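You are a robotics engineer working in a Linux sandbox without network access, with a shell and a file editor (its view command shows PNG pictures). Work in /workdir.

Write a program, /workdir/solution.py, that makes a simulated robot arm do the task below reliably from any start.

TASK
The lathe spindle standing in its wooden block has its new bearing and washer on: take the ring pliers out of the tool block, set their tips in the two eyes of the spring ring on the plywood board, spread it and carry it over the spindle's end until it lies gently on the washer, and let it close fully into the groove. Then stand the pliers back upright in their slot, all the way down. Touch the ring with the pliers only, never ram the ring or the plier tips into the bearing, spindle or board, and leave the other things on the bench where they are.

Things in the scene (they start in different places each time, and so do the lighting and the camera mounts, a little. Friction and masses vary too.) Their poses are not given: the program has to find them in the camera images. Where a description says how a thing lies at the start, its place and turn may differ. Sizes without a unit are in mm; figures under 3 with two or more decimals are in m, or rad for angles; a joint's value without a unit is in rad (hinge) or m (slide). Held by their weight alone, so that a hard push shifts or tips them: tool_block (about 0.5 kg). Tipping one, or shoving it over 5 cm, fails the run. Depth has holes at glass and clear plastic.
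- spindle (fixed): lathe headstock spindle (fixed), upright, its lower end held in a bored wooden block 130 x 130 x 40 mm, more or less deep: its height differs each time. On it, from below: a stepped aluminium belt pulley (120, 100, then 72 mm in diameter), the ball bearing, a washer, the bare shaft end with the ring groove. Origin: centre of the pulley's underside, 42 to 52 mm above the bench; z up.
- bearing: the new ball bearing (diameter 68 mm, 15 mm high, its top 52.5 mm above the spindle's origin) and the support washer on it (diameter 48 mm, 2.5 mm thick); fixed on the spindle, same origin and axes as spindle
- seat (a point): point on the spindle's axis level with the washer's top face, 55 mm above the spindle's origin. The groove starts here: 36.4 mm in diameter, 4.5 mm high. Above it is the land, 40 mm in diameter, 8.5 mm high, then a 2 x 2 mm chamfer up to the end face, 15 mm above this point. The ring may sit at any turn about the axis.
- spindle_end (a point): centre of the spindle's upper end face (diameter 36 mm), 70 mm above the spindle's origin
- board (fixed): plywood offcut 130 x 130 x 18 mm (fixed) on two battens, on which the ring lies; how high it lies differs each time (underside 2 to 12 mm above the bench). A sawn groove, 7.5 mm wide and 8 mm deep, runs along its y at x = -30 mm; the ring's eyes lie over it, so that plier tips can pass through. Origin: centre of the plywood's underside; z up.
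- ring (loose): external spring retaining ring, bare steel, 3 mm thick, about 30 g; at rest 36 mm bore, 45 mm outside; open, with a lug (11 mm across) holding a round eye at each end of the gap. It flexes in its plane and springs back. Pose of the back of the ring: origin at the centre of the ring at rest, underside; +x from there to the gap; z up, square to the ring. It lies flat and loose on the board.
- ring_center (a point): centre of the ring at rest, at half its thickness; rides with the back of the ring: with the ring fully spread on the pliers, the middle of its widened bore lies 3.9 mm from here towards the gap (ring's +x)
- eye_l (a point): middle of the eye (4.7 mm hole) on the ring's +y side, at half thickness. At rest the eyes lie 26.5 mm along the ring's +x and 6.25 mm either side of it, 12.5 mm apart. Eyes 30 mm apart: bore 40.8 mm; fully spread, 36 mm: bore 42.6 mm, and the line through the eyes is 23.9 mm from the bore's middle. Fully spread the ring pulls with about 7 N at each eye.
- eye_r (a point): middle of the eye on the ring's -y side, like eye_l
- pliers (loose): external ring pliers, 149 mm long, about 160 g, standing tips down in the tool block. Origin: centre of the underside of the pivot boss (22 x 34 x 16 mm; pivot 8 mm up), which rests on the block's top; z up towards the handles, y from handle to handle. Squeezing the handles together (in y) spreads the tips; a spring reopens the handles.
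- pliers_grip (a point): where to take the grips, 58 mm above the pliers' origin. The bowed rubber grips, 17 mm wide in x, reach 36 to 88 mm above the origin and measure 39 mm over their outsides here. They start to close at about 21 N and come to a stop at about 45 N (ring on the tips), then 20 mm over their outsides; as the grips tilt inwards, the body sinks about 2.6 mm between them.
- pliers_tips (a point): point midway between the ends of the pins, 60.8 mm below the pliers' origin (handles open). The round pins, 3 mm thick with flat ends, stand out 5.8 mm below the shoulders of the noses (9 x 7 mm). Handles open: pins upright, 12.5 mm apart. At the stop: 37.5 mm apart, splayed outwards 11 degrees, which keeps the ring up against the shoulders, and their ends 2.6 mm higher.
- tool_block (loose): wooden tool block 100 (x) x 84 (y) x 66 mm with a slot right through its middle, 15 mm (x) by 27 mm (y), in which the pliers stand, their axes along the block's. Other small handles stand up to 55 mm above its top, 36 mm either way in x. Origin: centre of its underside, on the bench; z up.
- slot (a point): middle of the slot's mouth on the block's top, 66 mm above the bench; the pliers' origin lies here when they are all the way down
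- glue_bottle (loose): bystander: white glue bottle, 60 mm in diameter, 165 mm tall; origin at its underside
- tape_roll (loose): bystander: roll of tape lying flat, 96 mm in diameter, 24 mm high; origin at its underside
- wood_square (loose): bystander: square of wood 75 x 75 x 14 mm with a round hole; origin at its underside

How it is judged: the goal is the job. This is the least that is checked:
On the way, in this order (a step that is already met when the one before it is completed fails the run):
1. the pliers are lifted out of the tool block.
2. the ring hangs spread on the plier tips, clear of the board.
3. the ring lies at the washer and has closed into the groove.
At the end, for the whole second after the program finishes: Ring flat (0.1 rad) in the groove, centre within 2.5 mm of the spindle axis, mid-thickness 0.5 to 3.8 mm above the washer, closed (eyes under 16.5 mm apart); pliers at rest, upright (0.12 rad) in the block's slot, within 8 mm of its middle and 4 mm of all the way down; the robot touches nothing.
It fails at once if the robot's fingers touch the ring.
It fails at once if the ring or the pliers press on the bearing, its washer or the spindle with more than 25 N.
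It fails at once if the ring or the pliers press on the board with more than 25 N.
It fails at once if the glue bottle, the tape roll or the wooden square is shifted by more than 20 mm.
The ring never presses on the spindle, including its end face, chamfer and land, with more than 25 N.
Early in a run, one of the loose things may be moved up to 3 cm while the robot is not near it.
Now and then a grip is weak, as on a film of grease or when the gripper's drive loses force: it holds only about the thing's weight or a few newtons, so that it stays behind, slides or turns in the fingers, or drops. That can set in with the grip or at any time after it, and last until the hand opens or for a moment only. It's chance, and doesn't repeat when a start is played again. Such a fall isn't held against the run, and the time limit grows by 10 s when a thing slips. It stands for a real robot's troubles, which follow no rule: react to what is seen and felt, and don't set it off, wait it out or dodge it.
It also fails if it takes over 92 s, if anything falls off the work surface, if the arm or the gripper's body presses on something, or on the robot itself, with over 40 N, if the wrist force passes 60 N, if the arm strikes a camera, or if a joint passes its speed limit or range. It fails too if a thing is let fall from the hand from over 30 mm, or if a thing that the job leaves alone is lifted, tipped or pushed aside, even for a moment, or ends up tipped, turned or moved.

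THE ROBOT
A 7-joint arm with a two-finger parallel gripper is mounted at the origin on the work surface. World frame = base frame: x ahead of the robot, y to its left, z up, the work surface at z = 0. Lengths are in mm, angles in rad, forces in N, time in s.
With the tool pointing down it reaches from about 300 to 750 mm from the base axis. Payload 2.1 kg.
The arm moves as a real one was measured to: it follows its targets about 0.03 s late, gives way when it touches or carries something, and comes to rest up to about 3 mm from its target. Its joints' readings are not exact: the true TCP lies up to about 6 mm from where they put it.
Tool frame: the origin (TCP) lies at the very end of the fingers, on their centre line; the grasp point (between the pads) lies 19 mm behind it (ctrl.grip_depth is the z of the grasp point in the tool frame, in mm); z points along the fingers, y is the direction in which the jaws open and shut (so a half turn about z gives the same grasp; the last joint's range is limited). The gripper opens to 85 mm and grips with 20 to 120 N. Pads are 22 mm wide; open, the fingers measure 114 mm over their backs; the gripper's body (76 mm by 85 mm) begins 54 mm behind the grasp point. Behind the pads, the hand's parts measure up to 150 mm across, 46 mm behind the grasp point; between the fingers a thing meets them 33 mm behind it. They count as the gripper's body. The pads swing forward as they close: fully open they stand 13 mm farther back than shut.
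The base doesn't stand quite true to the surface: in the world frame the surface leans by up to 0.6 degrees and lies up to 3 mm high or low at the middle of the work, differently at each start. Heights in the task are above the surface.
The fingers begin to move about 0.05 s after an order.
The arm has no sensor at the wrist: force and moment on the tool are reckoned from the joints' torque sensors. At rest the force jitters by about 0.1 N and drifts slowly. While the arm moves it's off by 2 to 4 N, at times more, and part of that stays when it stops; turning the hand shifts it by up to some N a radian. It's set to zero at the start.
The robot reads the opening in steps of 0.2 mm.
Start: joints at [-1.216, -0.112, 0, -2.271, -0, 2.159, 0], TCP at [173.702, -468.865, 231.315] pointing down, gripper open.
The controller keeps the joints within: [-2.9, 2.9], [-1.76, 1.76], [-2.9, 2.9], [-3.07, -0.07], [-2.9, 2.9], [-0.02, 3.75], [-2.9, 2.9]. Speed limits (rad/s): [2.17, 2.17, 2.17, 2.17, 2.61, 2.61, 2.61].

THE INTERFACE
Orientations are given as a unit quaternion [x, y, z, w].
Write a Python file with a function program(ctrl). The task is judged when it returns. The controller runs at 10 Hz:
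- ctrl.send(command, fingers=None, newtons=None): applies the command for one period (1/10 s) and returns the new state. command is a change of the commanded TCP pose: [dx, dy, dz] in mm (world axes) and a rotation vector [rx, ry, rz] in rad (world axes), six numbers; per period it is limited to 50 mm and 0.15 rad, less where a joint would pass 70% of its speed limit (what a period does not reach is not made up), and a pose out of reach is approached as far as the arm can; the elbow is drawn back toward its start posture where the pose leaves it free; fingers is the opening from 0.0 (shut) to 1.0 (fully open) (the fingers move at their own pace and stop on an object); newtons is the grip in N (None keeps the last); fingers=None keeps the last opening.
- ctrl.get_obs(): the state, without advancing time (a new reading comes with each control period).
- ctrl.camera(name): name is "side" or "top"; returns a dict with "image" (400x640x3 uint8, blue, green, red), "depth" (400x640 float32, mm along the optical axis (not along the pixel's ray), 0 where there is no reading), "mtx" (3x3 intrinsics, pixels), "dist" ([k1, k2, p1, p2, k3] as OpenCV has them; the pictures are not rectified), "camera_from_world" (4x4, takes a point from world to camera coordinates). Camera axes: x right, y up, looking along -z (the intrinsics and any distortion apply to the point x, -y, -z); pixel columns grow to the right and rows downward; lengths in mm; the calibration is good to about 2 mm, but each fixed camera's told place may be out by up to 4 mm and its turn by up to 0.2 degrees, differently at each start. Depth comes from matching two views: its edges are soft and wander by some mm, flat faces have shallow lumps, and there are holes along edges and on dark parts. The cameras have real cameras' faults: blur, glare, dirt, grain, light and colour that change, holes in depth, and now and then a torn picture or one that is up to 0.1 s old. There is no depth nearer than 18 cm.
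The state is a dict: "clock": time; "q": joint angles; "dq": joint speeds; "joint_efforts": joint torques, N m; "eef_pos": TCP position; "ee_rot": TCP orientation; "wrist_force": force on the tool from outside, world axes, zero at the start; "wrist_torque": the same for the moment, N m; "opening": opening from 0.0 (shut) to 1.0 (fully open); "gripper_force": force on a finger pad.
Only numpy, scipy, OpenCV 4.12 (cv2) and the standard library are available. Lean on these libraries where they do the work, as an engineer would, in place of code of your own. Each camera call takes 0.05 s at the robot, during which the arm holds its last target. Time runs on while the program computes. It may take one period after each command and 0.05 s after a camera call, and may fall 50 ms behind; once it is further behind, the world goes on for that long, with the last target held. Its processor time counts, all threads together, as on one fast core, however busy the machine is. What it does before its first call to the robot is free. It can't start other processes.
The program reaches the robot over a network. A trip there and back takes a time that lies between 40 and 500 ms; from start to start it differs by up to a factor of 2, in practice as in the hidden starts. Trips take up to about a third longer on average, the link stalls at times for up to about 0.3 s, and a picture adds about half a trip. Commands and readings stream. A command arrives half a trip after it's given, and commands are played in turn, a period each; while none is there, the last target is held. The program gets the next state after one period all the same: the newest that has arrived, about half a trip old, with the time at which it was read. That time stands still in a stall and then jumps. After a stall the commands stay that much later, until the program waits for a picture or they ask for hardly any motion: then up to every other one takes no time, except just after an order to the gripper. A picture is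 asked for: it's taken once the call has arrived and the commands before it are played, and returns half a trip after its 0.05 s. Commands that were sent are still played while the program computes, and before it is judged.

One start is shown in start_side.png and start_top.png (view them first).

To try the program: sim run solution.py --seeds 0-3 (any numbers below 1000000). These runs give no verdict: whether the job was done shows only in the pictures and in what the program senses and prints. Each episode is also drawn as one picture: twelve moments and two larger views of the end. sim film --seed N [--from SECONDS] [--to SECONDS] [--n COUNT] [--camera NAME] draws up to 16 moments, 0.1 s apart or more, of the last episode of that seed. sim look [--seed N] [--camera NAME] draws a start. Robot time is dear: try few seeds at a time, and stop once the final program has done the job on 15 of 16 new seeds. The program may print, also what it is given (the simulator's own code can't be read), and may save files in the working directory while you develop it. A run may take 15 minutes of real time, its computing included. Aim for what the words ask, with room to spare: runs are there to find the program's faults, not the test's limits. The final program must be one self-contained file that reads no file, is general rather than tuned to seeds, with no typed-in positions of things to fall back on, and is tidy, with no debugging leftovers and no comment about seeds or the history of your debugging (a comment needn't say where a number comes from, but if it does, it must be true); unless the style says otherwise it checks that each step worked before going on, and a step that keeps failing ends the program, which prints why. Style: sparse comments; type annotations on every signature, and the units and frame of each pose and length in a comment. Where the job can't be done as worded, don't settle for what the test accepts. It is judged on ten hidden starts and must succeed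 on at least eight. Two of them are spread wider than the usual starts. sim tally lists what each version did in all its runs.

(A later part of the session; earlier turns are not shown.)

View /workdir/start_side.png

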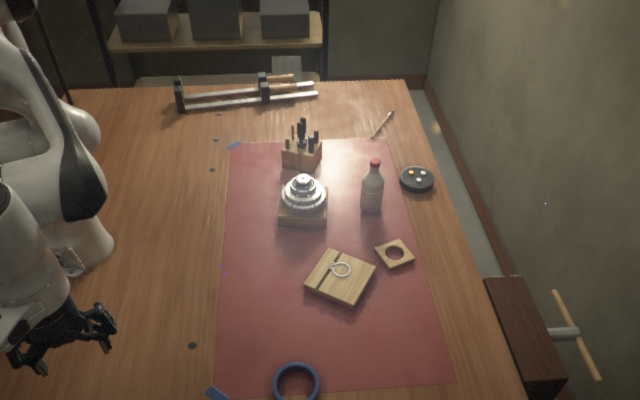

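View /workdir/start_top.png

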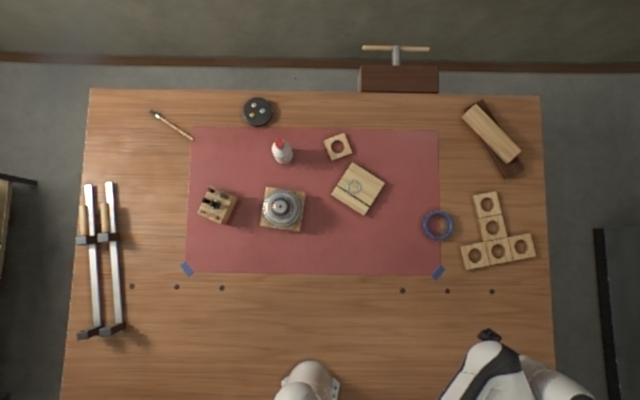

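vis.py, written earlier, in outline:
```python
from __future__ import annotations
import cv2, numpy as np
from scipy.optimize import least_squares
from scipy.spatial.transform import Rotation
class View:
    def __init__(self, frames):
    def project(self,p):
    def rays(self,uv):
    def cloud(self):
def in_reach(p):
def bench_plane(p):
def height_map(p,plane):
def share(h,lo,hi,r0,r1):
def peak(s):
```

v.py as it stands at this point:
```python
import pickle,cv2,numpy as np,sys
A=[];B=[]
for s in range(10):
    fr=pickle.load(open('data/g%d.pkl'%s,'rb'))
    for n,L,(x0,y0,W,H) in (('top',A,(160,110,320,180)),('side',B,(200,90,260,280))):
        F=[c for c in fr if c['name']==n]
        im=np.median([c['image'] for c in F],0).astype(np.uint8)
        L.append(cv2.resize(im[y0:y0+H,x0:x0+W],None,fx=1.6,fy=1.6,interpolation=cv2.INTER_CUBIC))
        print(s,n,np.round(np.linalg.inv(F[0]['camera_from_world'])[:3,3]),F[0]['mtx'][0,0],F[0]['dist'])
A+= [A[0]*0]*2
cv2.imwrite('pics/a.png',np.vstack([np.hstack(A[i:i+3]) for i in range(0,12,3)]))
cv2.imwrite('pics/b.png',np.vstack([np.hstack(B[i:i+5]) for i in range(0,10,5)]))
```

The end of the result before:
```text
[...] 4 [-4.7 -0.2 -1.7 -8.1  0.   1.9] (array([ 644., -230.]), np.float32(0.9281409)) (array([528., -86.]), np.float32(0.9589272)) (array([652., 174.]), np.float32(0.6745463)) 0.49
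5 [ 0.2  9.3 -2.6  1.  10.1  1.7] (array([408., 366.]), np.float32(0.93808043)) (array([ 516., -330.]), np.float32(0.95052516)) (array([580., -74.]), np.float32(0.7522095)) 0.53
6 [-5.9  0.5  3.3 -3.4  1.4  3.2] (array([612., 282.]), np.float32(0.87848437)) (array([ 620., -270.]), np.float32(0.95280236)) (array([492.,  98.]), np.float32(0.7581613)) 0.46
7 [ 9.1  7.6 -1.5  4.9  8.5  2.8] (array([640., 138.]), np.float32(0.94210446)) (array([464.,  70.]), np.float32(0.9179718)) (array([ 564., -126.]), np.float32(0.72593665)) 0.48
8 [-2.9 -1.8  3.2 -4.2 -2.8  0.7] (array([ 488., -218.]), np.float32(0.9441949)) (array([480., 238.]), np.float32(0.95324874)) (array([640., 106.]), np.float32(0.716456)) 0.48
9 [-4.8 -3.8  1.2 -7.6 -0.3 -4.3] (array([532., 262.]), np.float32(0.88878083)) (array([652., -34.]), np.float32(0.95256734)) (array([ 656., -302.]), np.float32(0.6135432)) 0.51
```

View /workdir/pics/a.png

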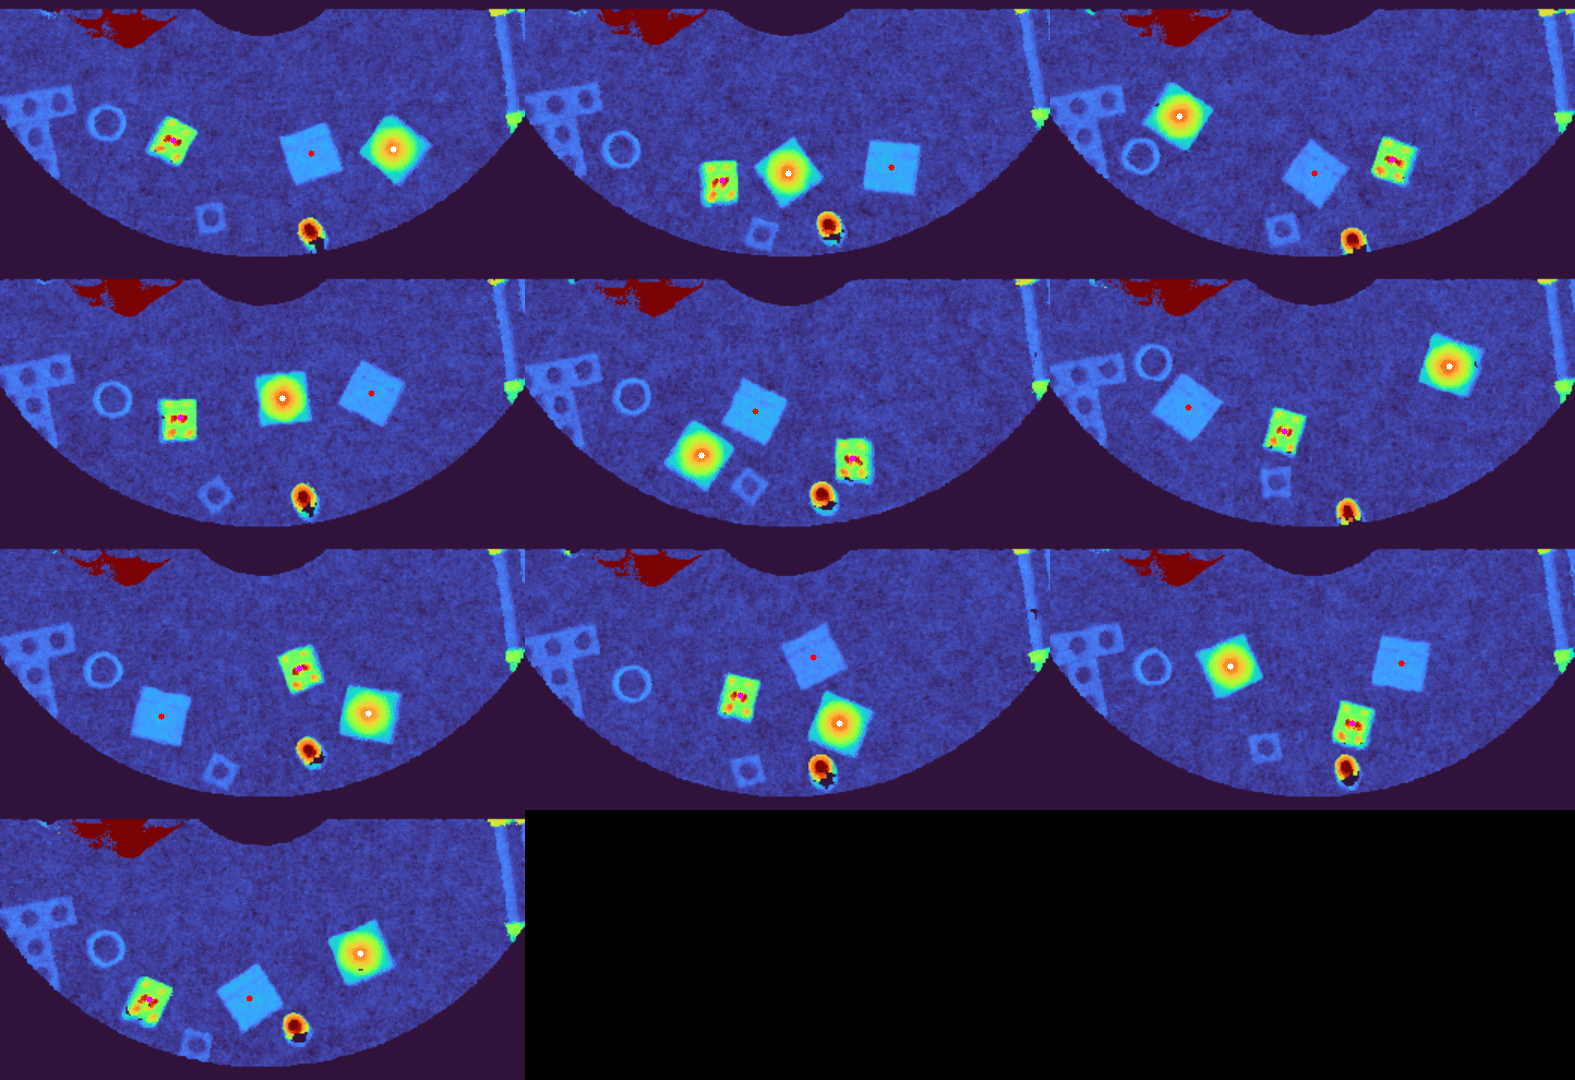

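```bash
cd /workdir; cat > v.py <<'E'
from vis import *
import pickle
rows={k:[] for k in 'abcdef'}
for s in range(10):
    fr=pickle.load(open('data/g%d.pkl'%s,'rb'))
    top=View([c for c in fr if c['name']=='top'][:3]); side=View([c for c in fr if c['name']=='side'][:3])
    p,plane,h,sp,bo,bl=coarse(top)
    def crop(v,P,r,S=400):
        u,w=np.round(v.project(P)).astype(int)
        im=np.pad(v.image,((50,50),(50,50),(0,0)))[w+50-r:w+50+r,u+50-r:u+50+r]
        return cv2.resize(im.astype(np.uint8),(S,S),interpolation=cv2.INTER_NEAREST)
    rows['a'].append(crop(side,[bo[0][0]-10,bo[0][1],25],20)); rows['b'].append(crop(top,[bo[0][0]-10,bo[0][1],25],20))
    rows['c'].append(crop(side,[*sp[0],95],25)); rows['d'].append(crop(top,[*sp[0],95],25))
    rows['e'].append(crop(side,[*bl[0],90],33)); rows['f'].append(crop(top,[*bl[0],90],25))
for n,(a,b) in zip('abc',('ab','cd','ef')):
    cv2.imwrite('pics/%s.png'%n,np.vstack([np.hstack(rows[k][i:i+5]) for k in (a,b) for i in (0,5)]))
E
python3 v.py
```

View /workdir/pics/a.png

View /workdir/pics/b.png

View /workdir/pics/c.png

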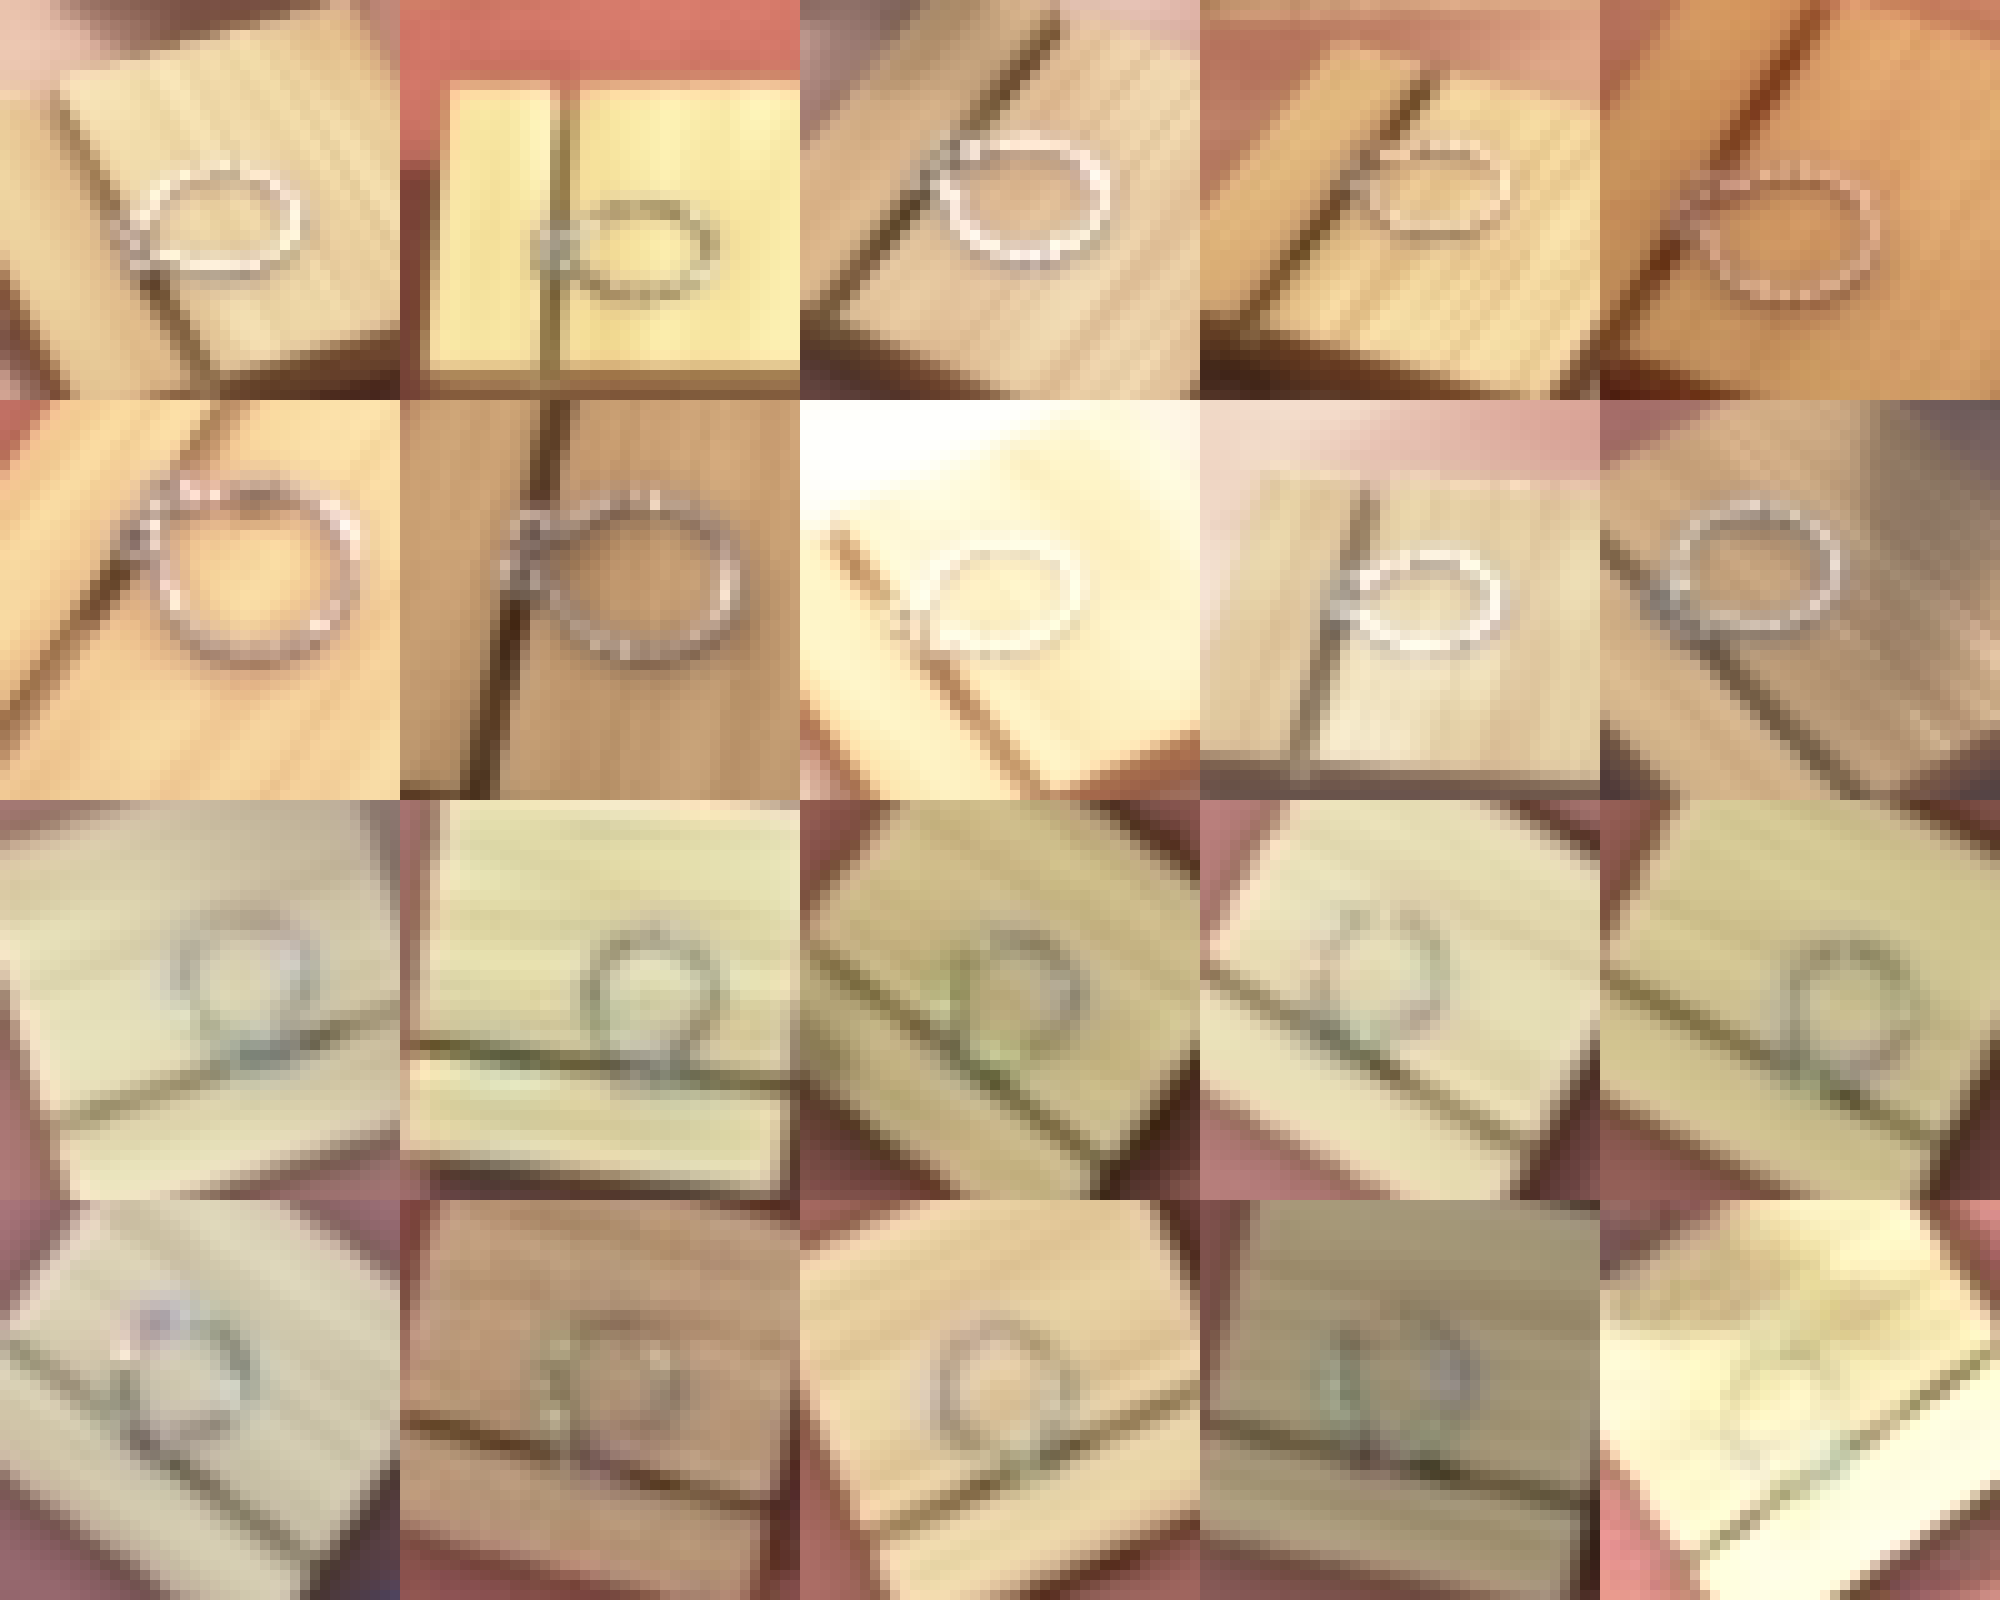

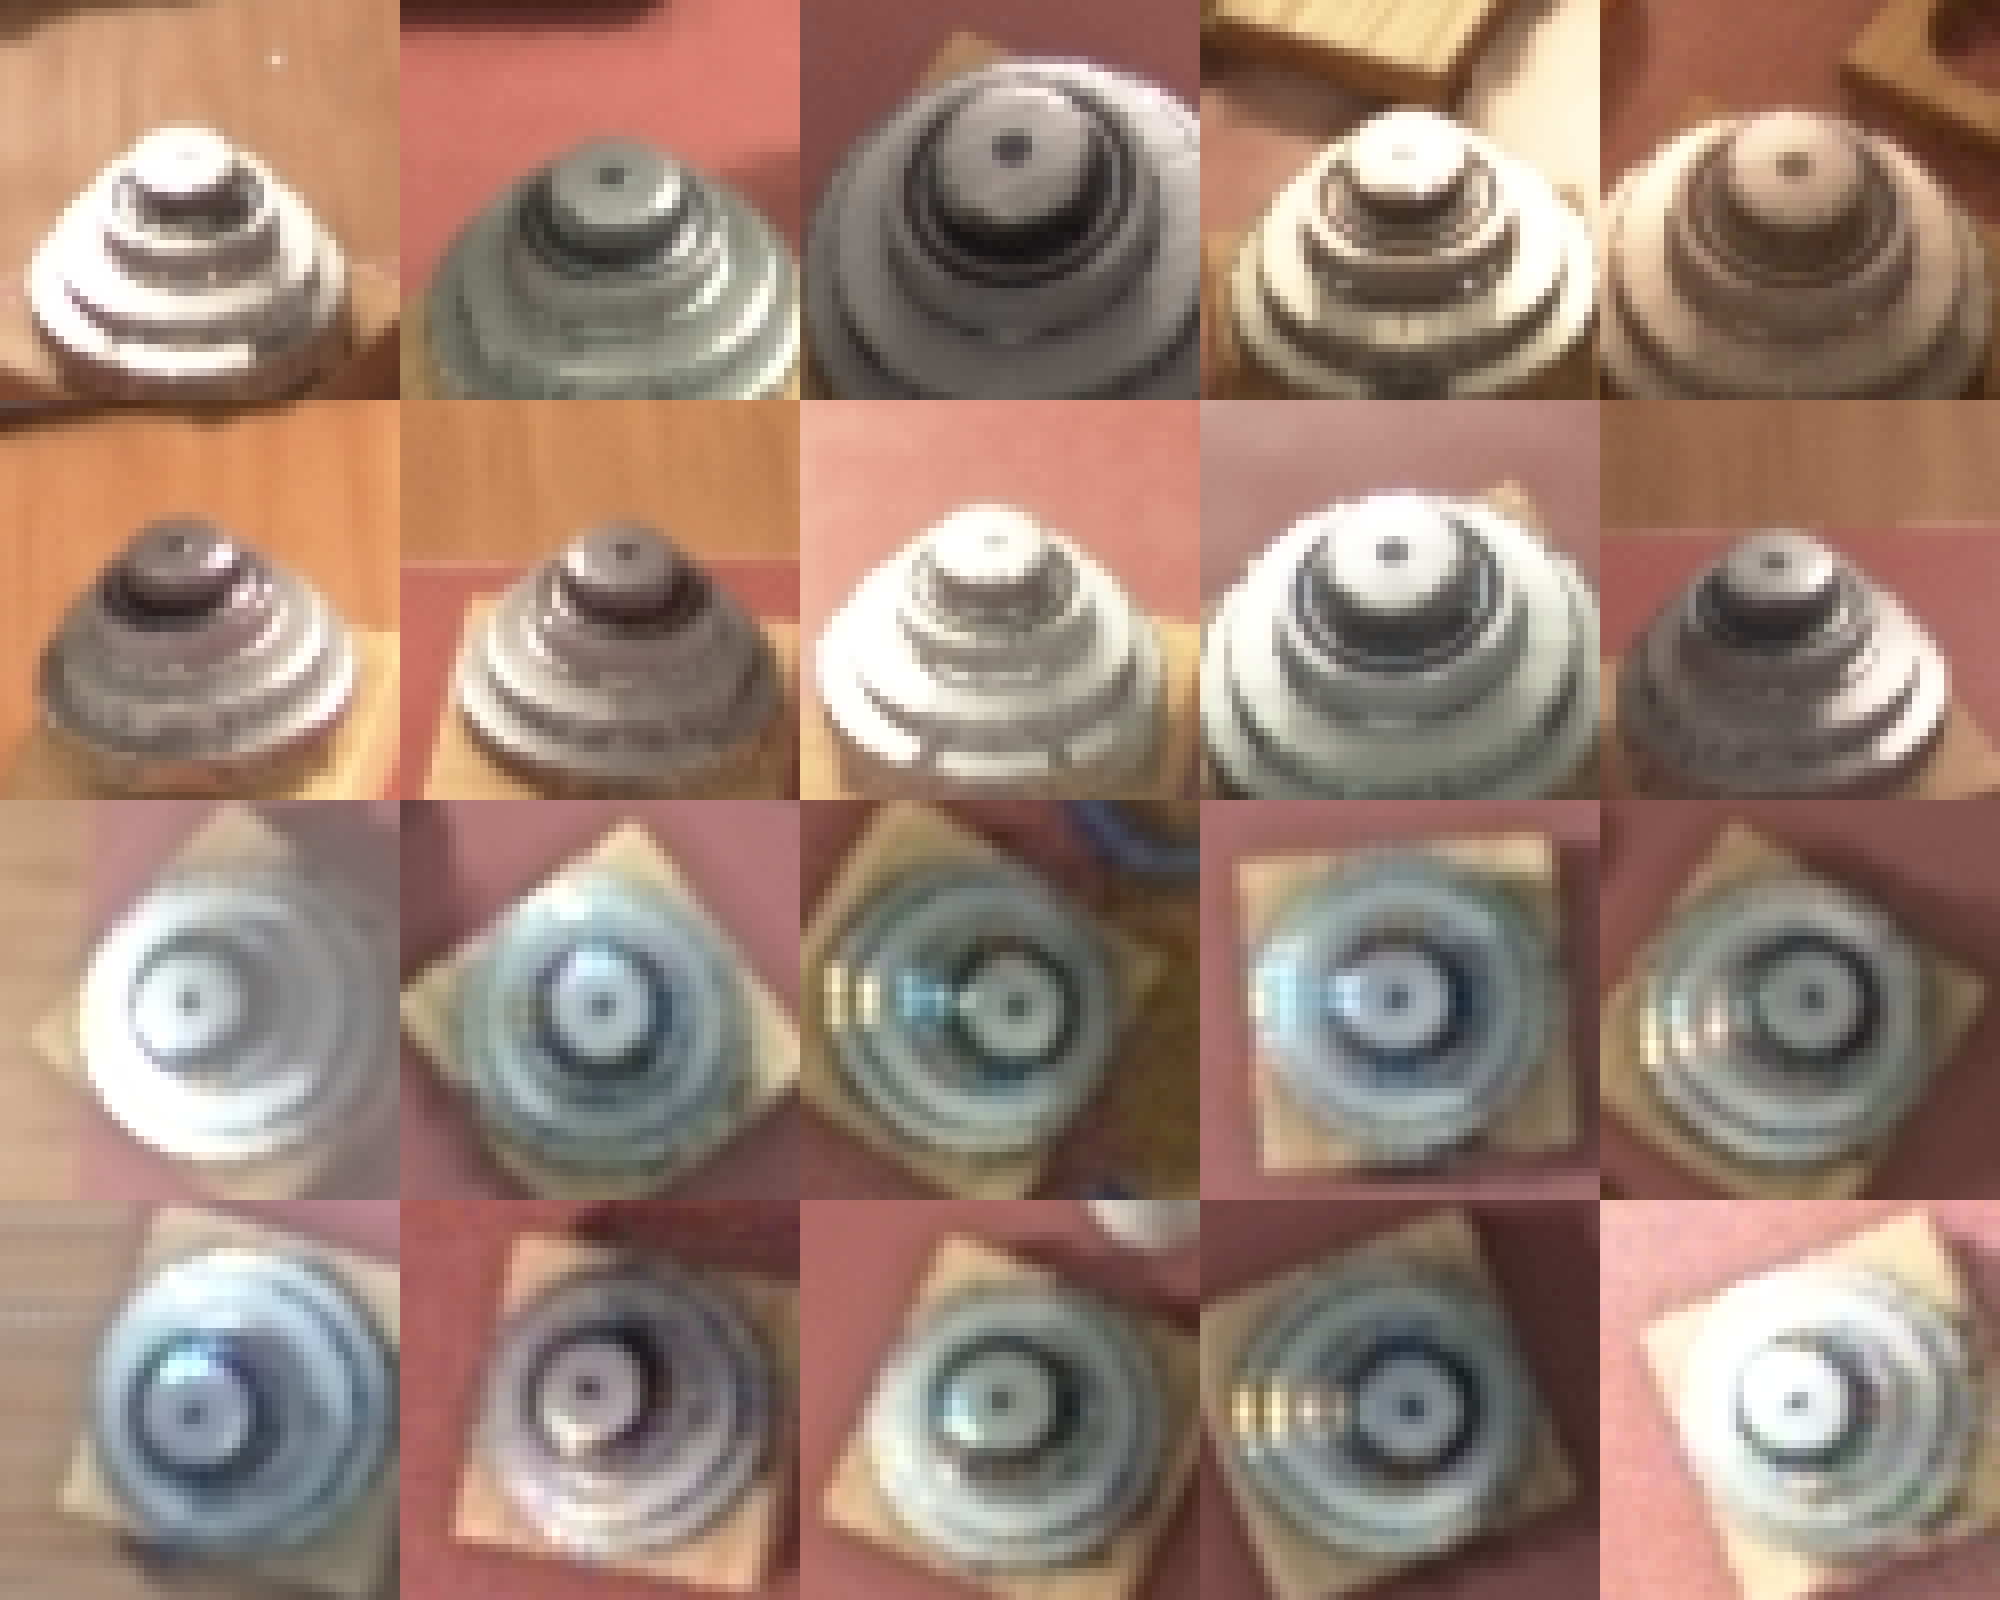

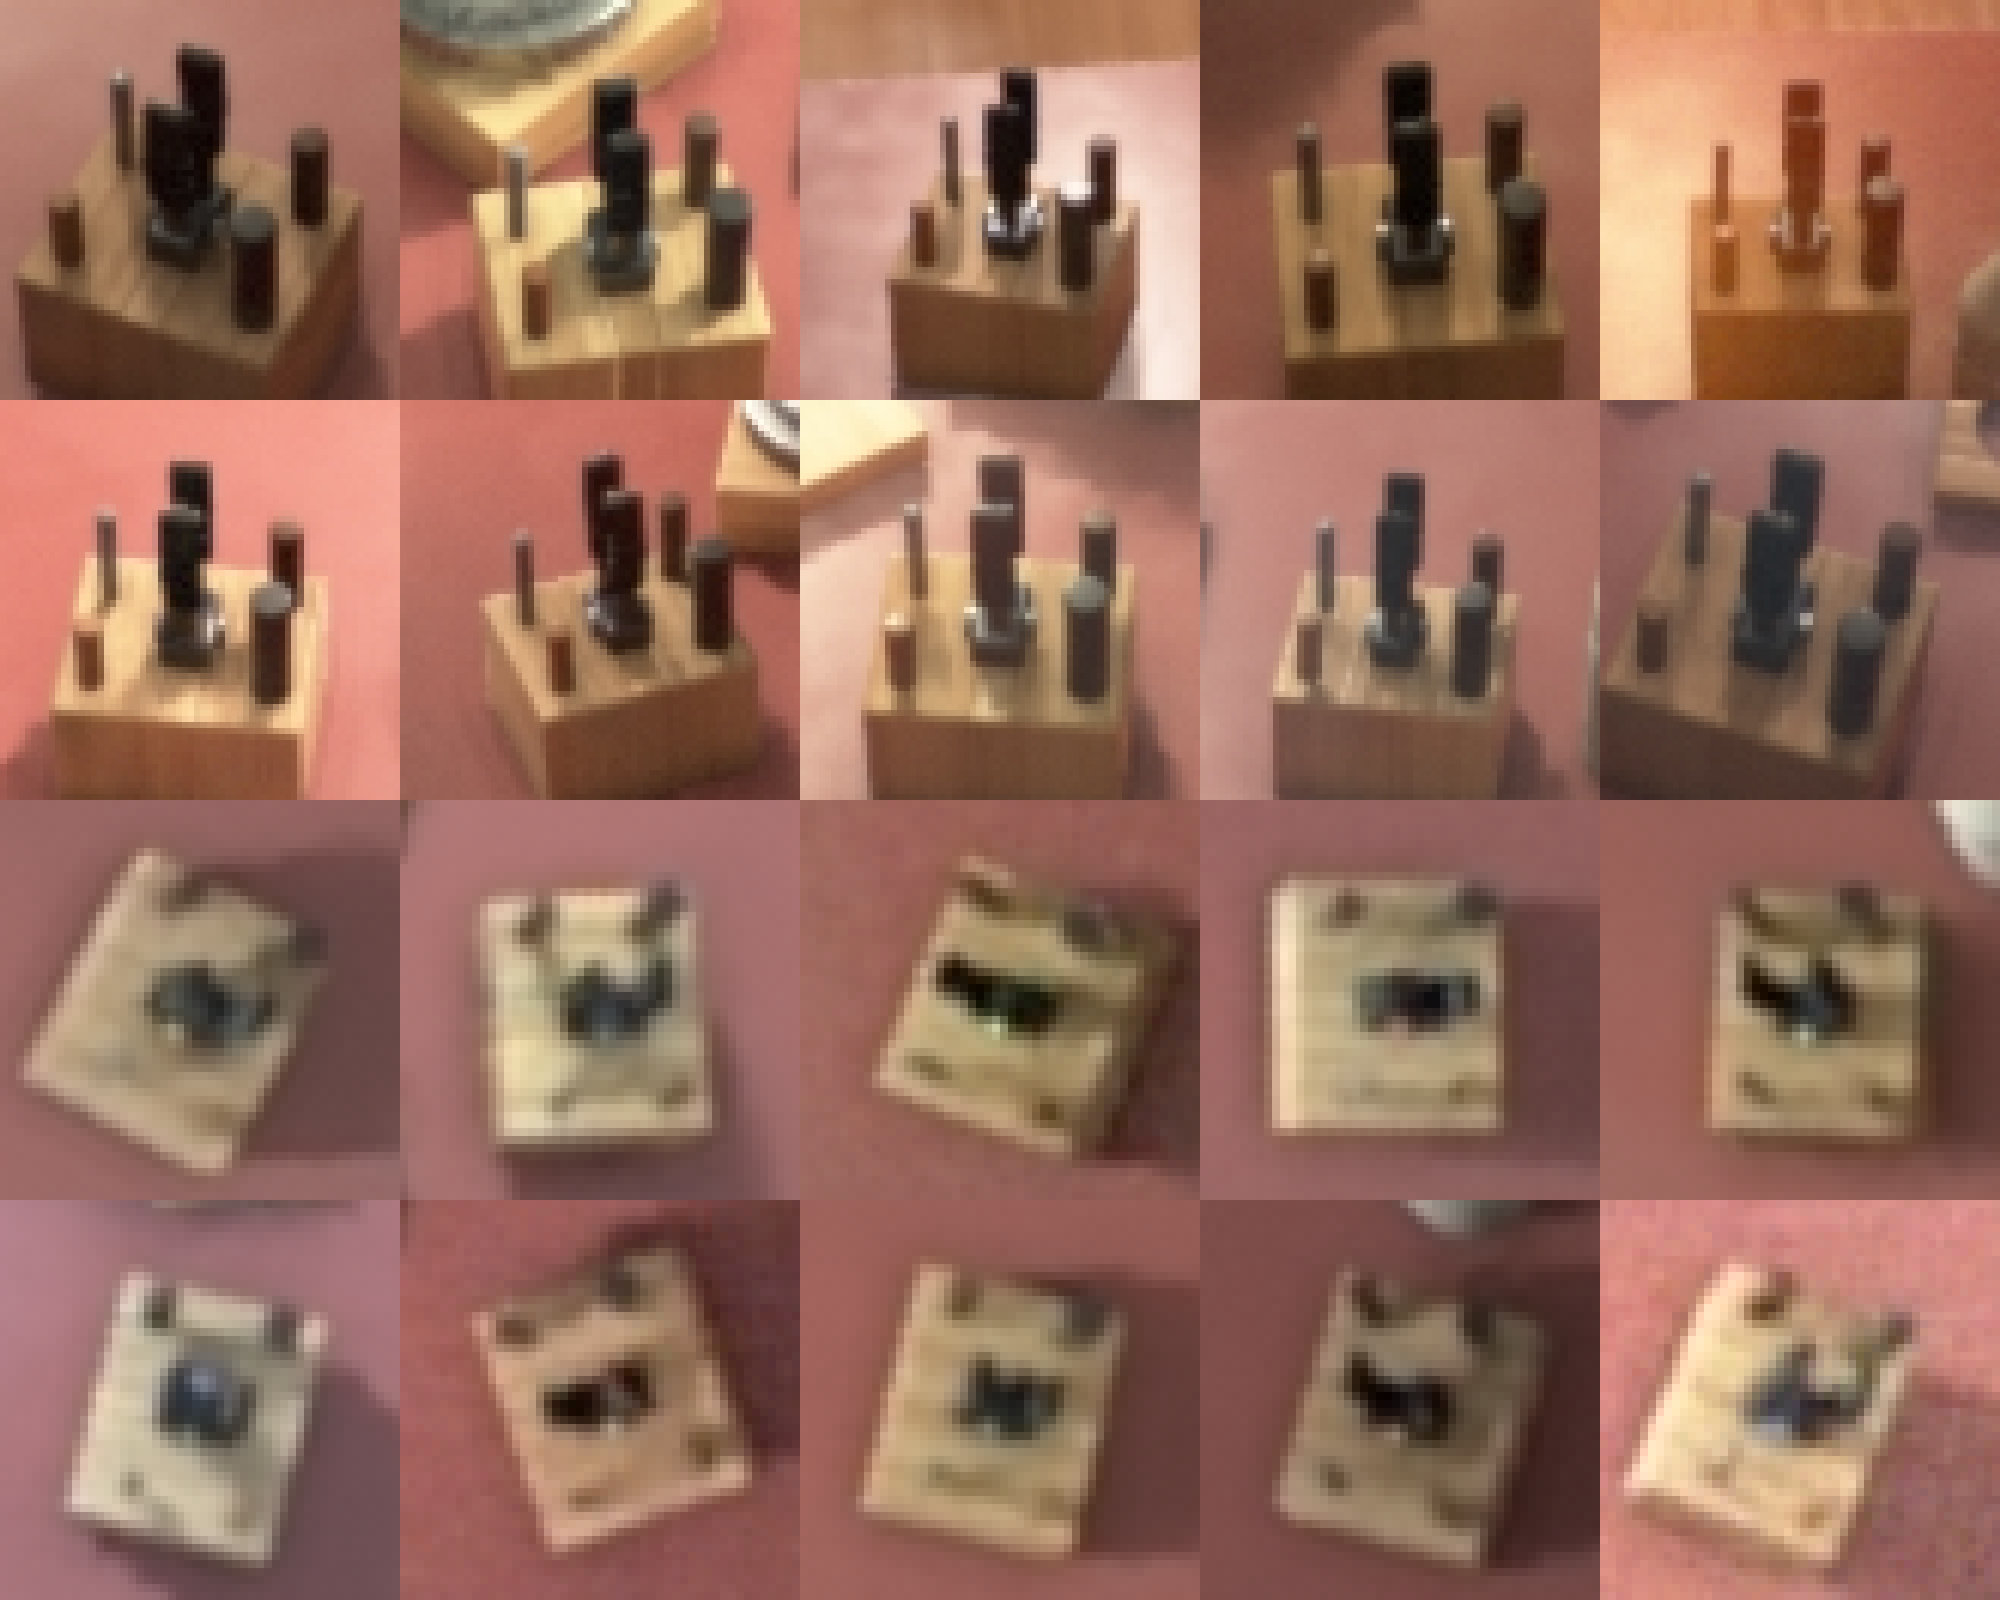

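```bash
cd /workdir; cat > mot.py <<'E'
import pickle
from scipy.special import ndtr
def rz(a): return Rotation.from_euler('z',a)
def down(yaw): return rz(yaw)*Rotation.from_euler('x',np.pi)
def fit_box(p,plane,c,half,H):
    q=p[np.hypot(*(p[:,:2]-c).T)<np.hypot(*half)+12]; h=q[:,2]-q[:,:2]@plane[:2]-plane[2]
    keep=h<H+12; q=q[keep]; h=h[keep]
    def res(x):
        l=(q[:,:2]-x[:2])@rz(x[2]).as_matrix()[:2,:2]
        return x[3]*ndtr((half-np.abs(l))/3).prod(1)-h
    a=min(np.arange(-1.5,1.6,.1) if half[0]!=half[1] else np.arange(-.8,.8,.1),key=lambda a:np.abs(res(np.r_[c,a,H])).sum())
    return least_squares(res,np.r_[c,a,H],loss='soft_l1',f_scale=3,x_scale=[1,1,.02,1]).x
class Arm:
    def __init__(s,ctrl):
        s.c=ctrl; s.o=ctrl.get_obs(); s.p=s.o['eef_pos'].copy(); s.r=Rotation.from_quat(s.o['ee_rot']); s.log=[]; s.tag=''; s.pics=[]
    def step(s,p=None,r=None,f=None,n=None):
        p=s.p if p is None else np.array(p,float); r=s.r if r is None else r
        s.o=s.c.send(np.r_[p-s.p,(r*s.r.inv()).as_rotvec()],f,n); s.p=p; s.r=r
        s.log.append(dict(s.o,cmd=p.copy(),cr=r.as_quat(),tag=s.tag))
    def move(s,p,r=None,v=300,w=.9,f=None):
        p=np.array(p,float); r=s.r if r is None else r; p0,r0=s.p.copy(),s.r; rv=(r*r0.inv()).as_rotvec(); d=np.linalg.norm(p-p0)
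        n=int(np.ceil(10*max(1.5*d/v,1.5*np.linalg.norm(rv)/w,np.sqrt(6*d/1500),.1)))
        for i in range(1,n+1):
            t=i/n; t=t*t*(3-2*t); s.step(p0+(p-p0)*t,Rotation.from_rotvec(rv*t)*r0,f)
    def wait(s,n,f=None,N=None):
        for i in range(n): s.step(f=f,n=N)
    def snap(s,tag,names=('side',),n=3):
        for nm in names:
            fr=[s.c.camera(nm) for i in range(n)]
            s.pics.append(dict(tag=tag,name=nm,frames=fr,obs=s.c.get_obs()))
        return View(fr)
E
cat > e1.py <<'E'
def program(ctrl):
    a=Arm(ctrl)
    try: run(a)
    finally: pickle.dump((a.log,a.pics),open('data/e1.pkl','wb'))
def run(a):
    a.snap('start'); top=a.snap('start',('top',))
    p,plane,h,sp,bo,bl=coarse(top)
    B=fit_box(p,plane,bl[0],np.array([50,42]),66); D=fit_box(p,plane,bo[0],np.array([65,65]),25)
    zb=lambda c: plane@[c[0],c[1],1]
    print(B,D,zb(B),zb(D))
    a.tag='go'; a.move([B[0],B[1],240],down(B[2]),f=0.); a.wait(8)
    a.snap('closed'); a.wait(6,.72); a.snap('open')
    a.tag='down'; a.move([B[0],B[1],zb(B)+66+58-19+1],v=120); a.wait(6); a.snap('around')
    a.tag='close'; a.wait(12,0.,20); a.snap('held')
    a.tag='lift'; a.move(a.p+[0,0,130],v=100); a.wait(5); a.snap('lifted')
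    a.tag='show'
    for y in (0,.8,1.57):
        a.move([440,-480,620],down(-y)); a.wait(5); a.snap('show%.1f'%y)
    a.tag='squeeze'
    for N in (24,30,36,42,50,70):
        a.wait(6,0.,N); a.snap('sq%d'%N,n=2)
    a.tag='relax'; a.wait(10,0.,20); a.snap('relax')
    a.tag='board'
    t=np.r_[D[:2]+rz(D[2]).apply([35,-35,0])[:2],zb(D)+D[3]+100]
    a.move(t+[0,0,200],down(D[2])); a.move(t+[0,0,15]); a.wait(8); a.snap('hover')
    for k,v in enumerate((.5,.25,1.)):
        a.tag='probe%d'%k; f0=a.o['wrist_force'][2]
        for i in range(80):
            a.step(a.p-[0,0,v])
            if a.o['wrist_force'][2]-f0>7: break
        a.wait(5); a.snap('touch%d'%k); a.tag='up'; a.move(a.p+[0,0,8]); a.wait(5)
    a.tag='lat'
    for d in ([1,0,0],[0,1,0],[-1,0,0],[0,-1,0]):
        for i in range(8): a.step(a.p+np.array(d)*.5)
        a.wait(4)
    a.snap('end')
E
cat > mk.sh <<'E'
(sed '/^if __name__/,$d' vis.py; cat mot.py $1) > exp.py
E
sh mk.sh e1.py; sim run exp.py --seeds 0; ls pics
```

```text
seed 0: stopped at 32.50 s: the force at the wrist passed 60 N (32.5 s, 0.12 s of it while the program computed)
  peaks (forces smoothed over 0.04 s; joint_speed as a share of its limit): {'wrist_N': 60.45, 'joint_speed': 0.7}
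  printed:
    Traceback (most recent call last):
      File "/workdir/exp.py", line 91, in program
        try: run(a)
             ~~~^^^
      File "/workdir/exp.py", line 113, in run
        a.move(t+[0,0,200],down(D[2])); a.move(t+[0,0,15]); a.wait(8); a.snap('hover')
                                                            ~~~~~~^^^
      File "/workdir/exp.py", line 83, in wait
        for i in range(n): s.step(f=f,n=N)
                           ~~~~~~^^^^^^^^^
      File "/workdir/exp.py", line 75, in step
        s.o=s.c.send(np.r_[p-s.p,(r*s.r.inv()).as_rotvec()],f,n); s.p=p; s.r=r
            ~~~~~~~~^^^^^^^^^^^^^^^^^^^^^^^^^^^^^^^^^^^^^^^^^^^^
    Over: ended
    
    During handling of the above exception, another exception occurred:
    
    Traceback (most recent call last):
      File "/workdir/exp.py", line 92, in program
        finally: pickle.dump((a.log,a.pics),open('data/e1.pkl','wb'))
                 ~~~~~~~~~~~^^^^^^^^^^^^^^^^^^^^^^^^^^^^^^^^^^^^^^^^^
    OSError: [Errno 27] File too large
    [ 5.23737249e+02 -2.35274658e+02 -4.96243010e-01  6.77746948e+01] [5.60578323e+02 1.28691818e+02 3.24485704e-01 2.60012830e+01] 2.466592118201163 5.065471555080232
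seed 0 drawn, picture: /workdir/pics/film_11_0.png
1 run
a.png
b.png
c.png
film_11_0.png
look_1.png
z_side.png
z_top.png
```

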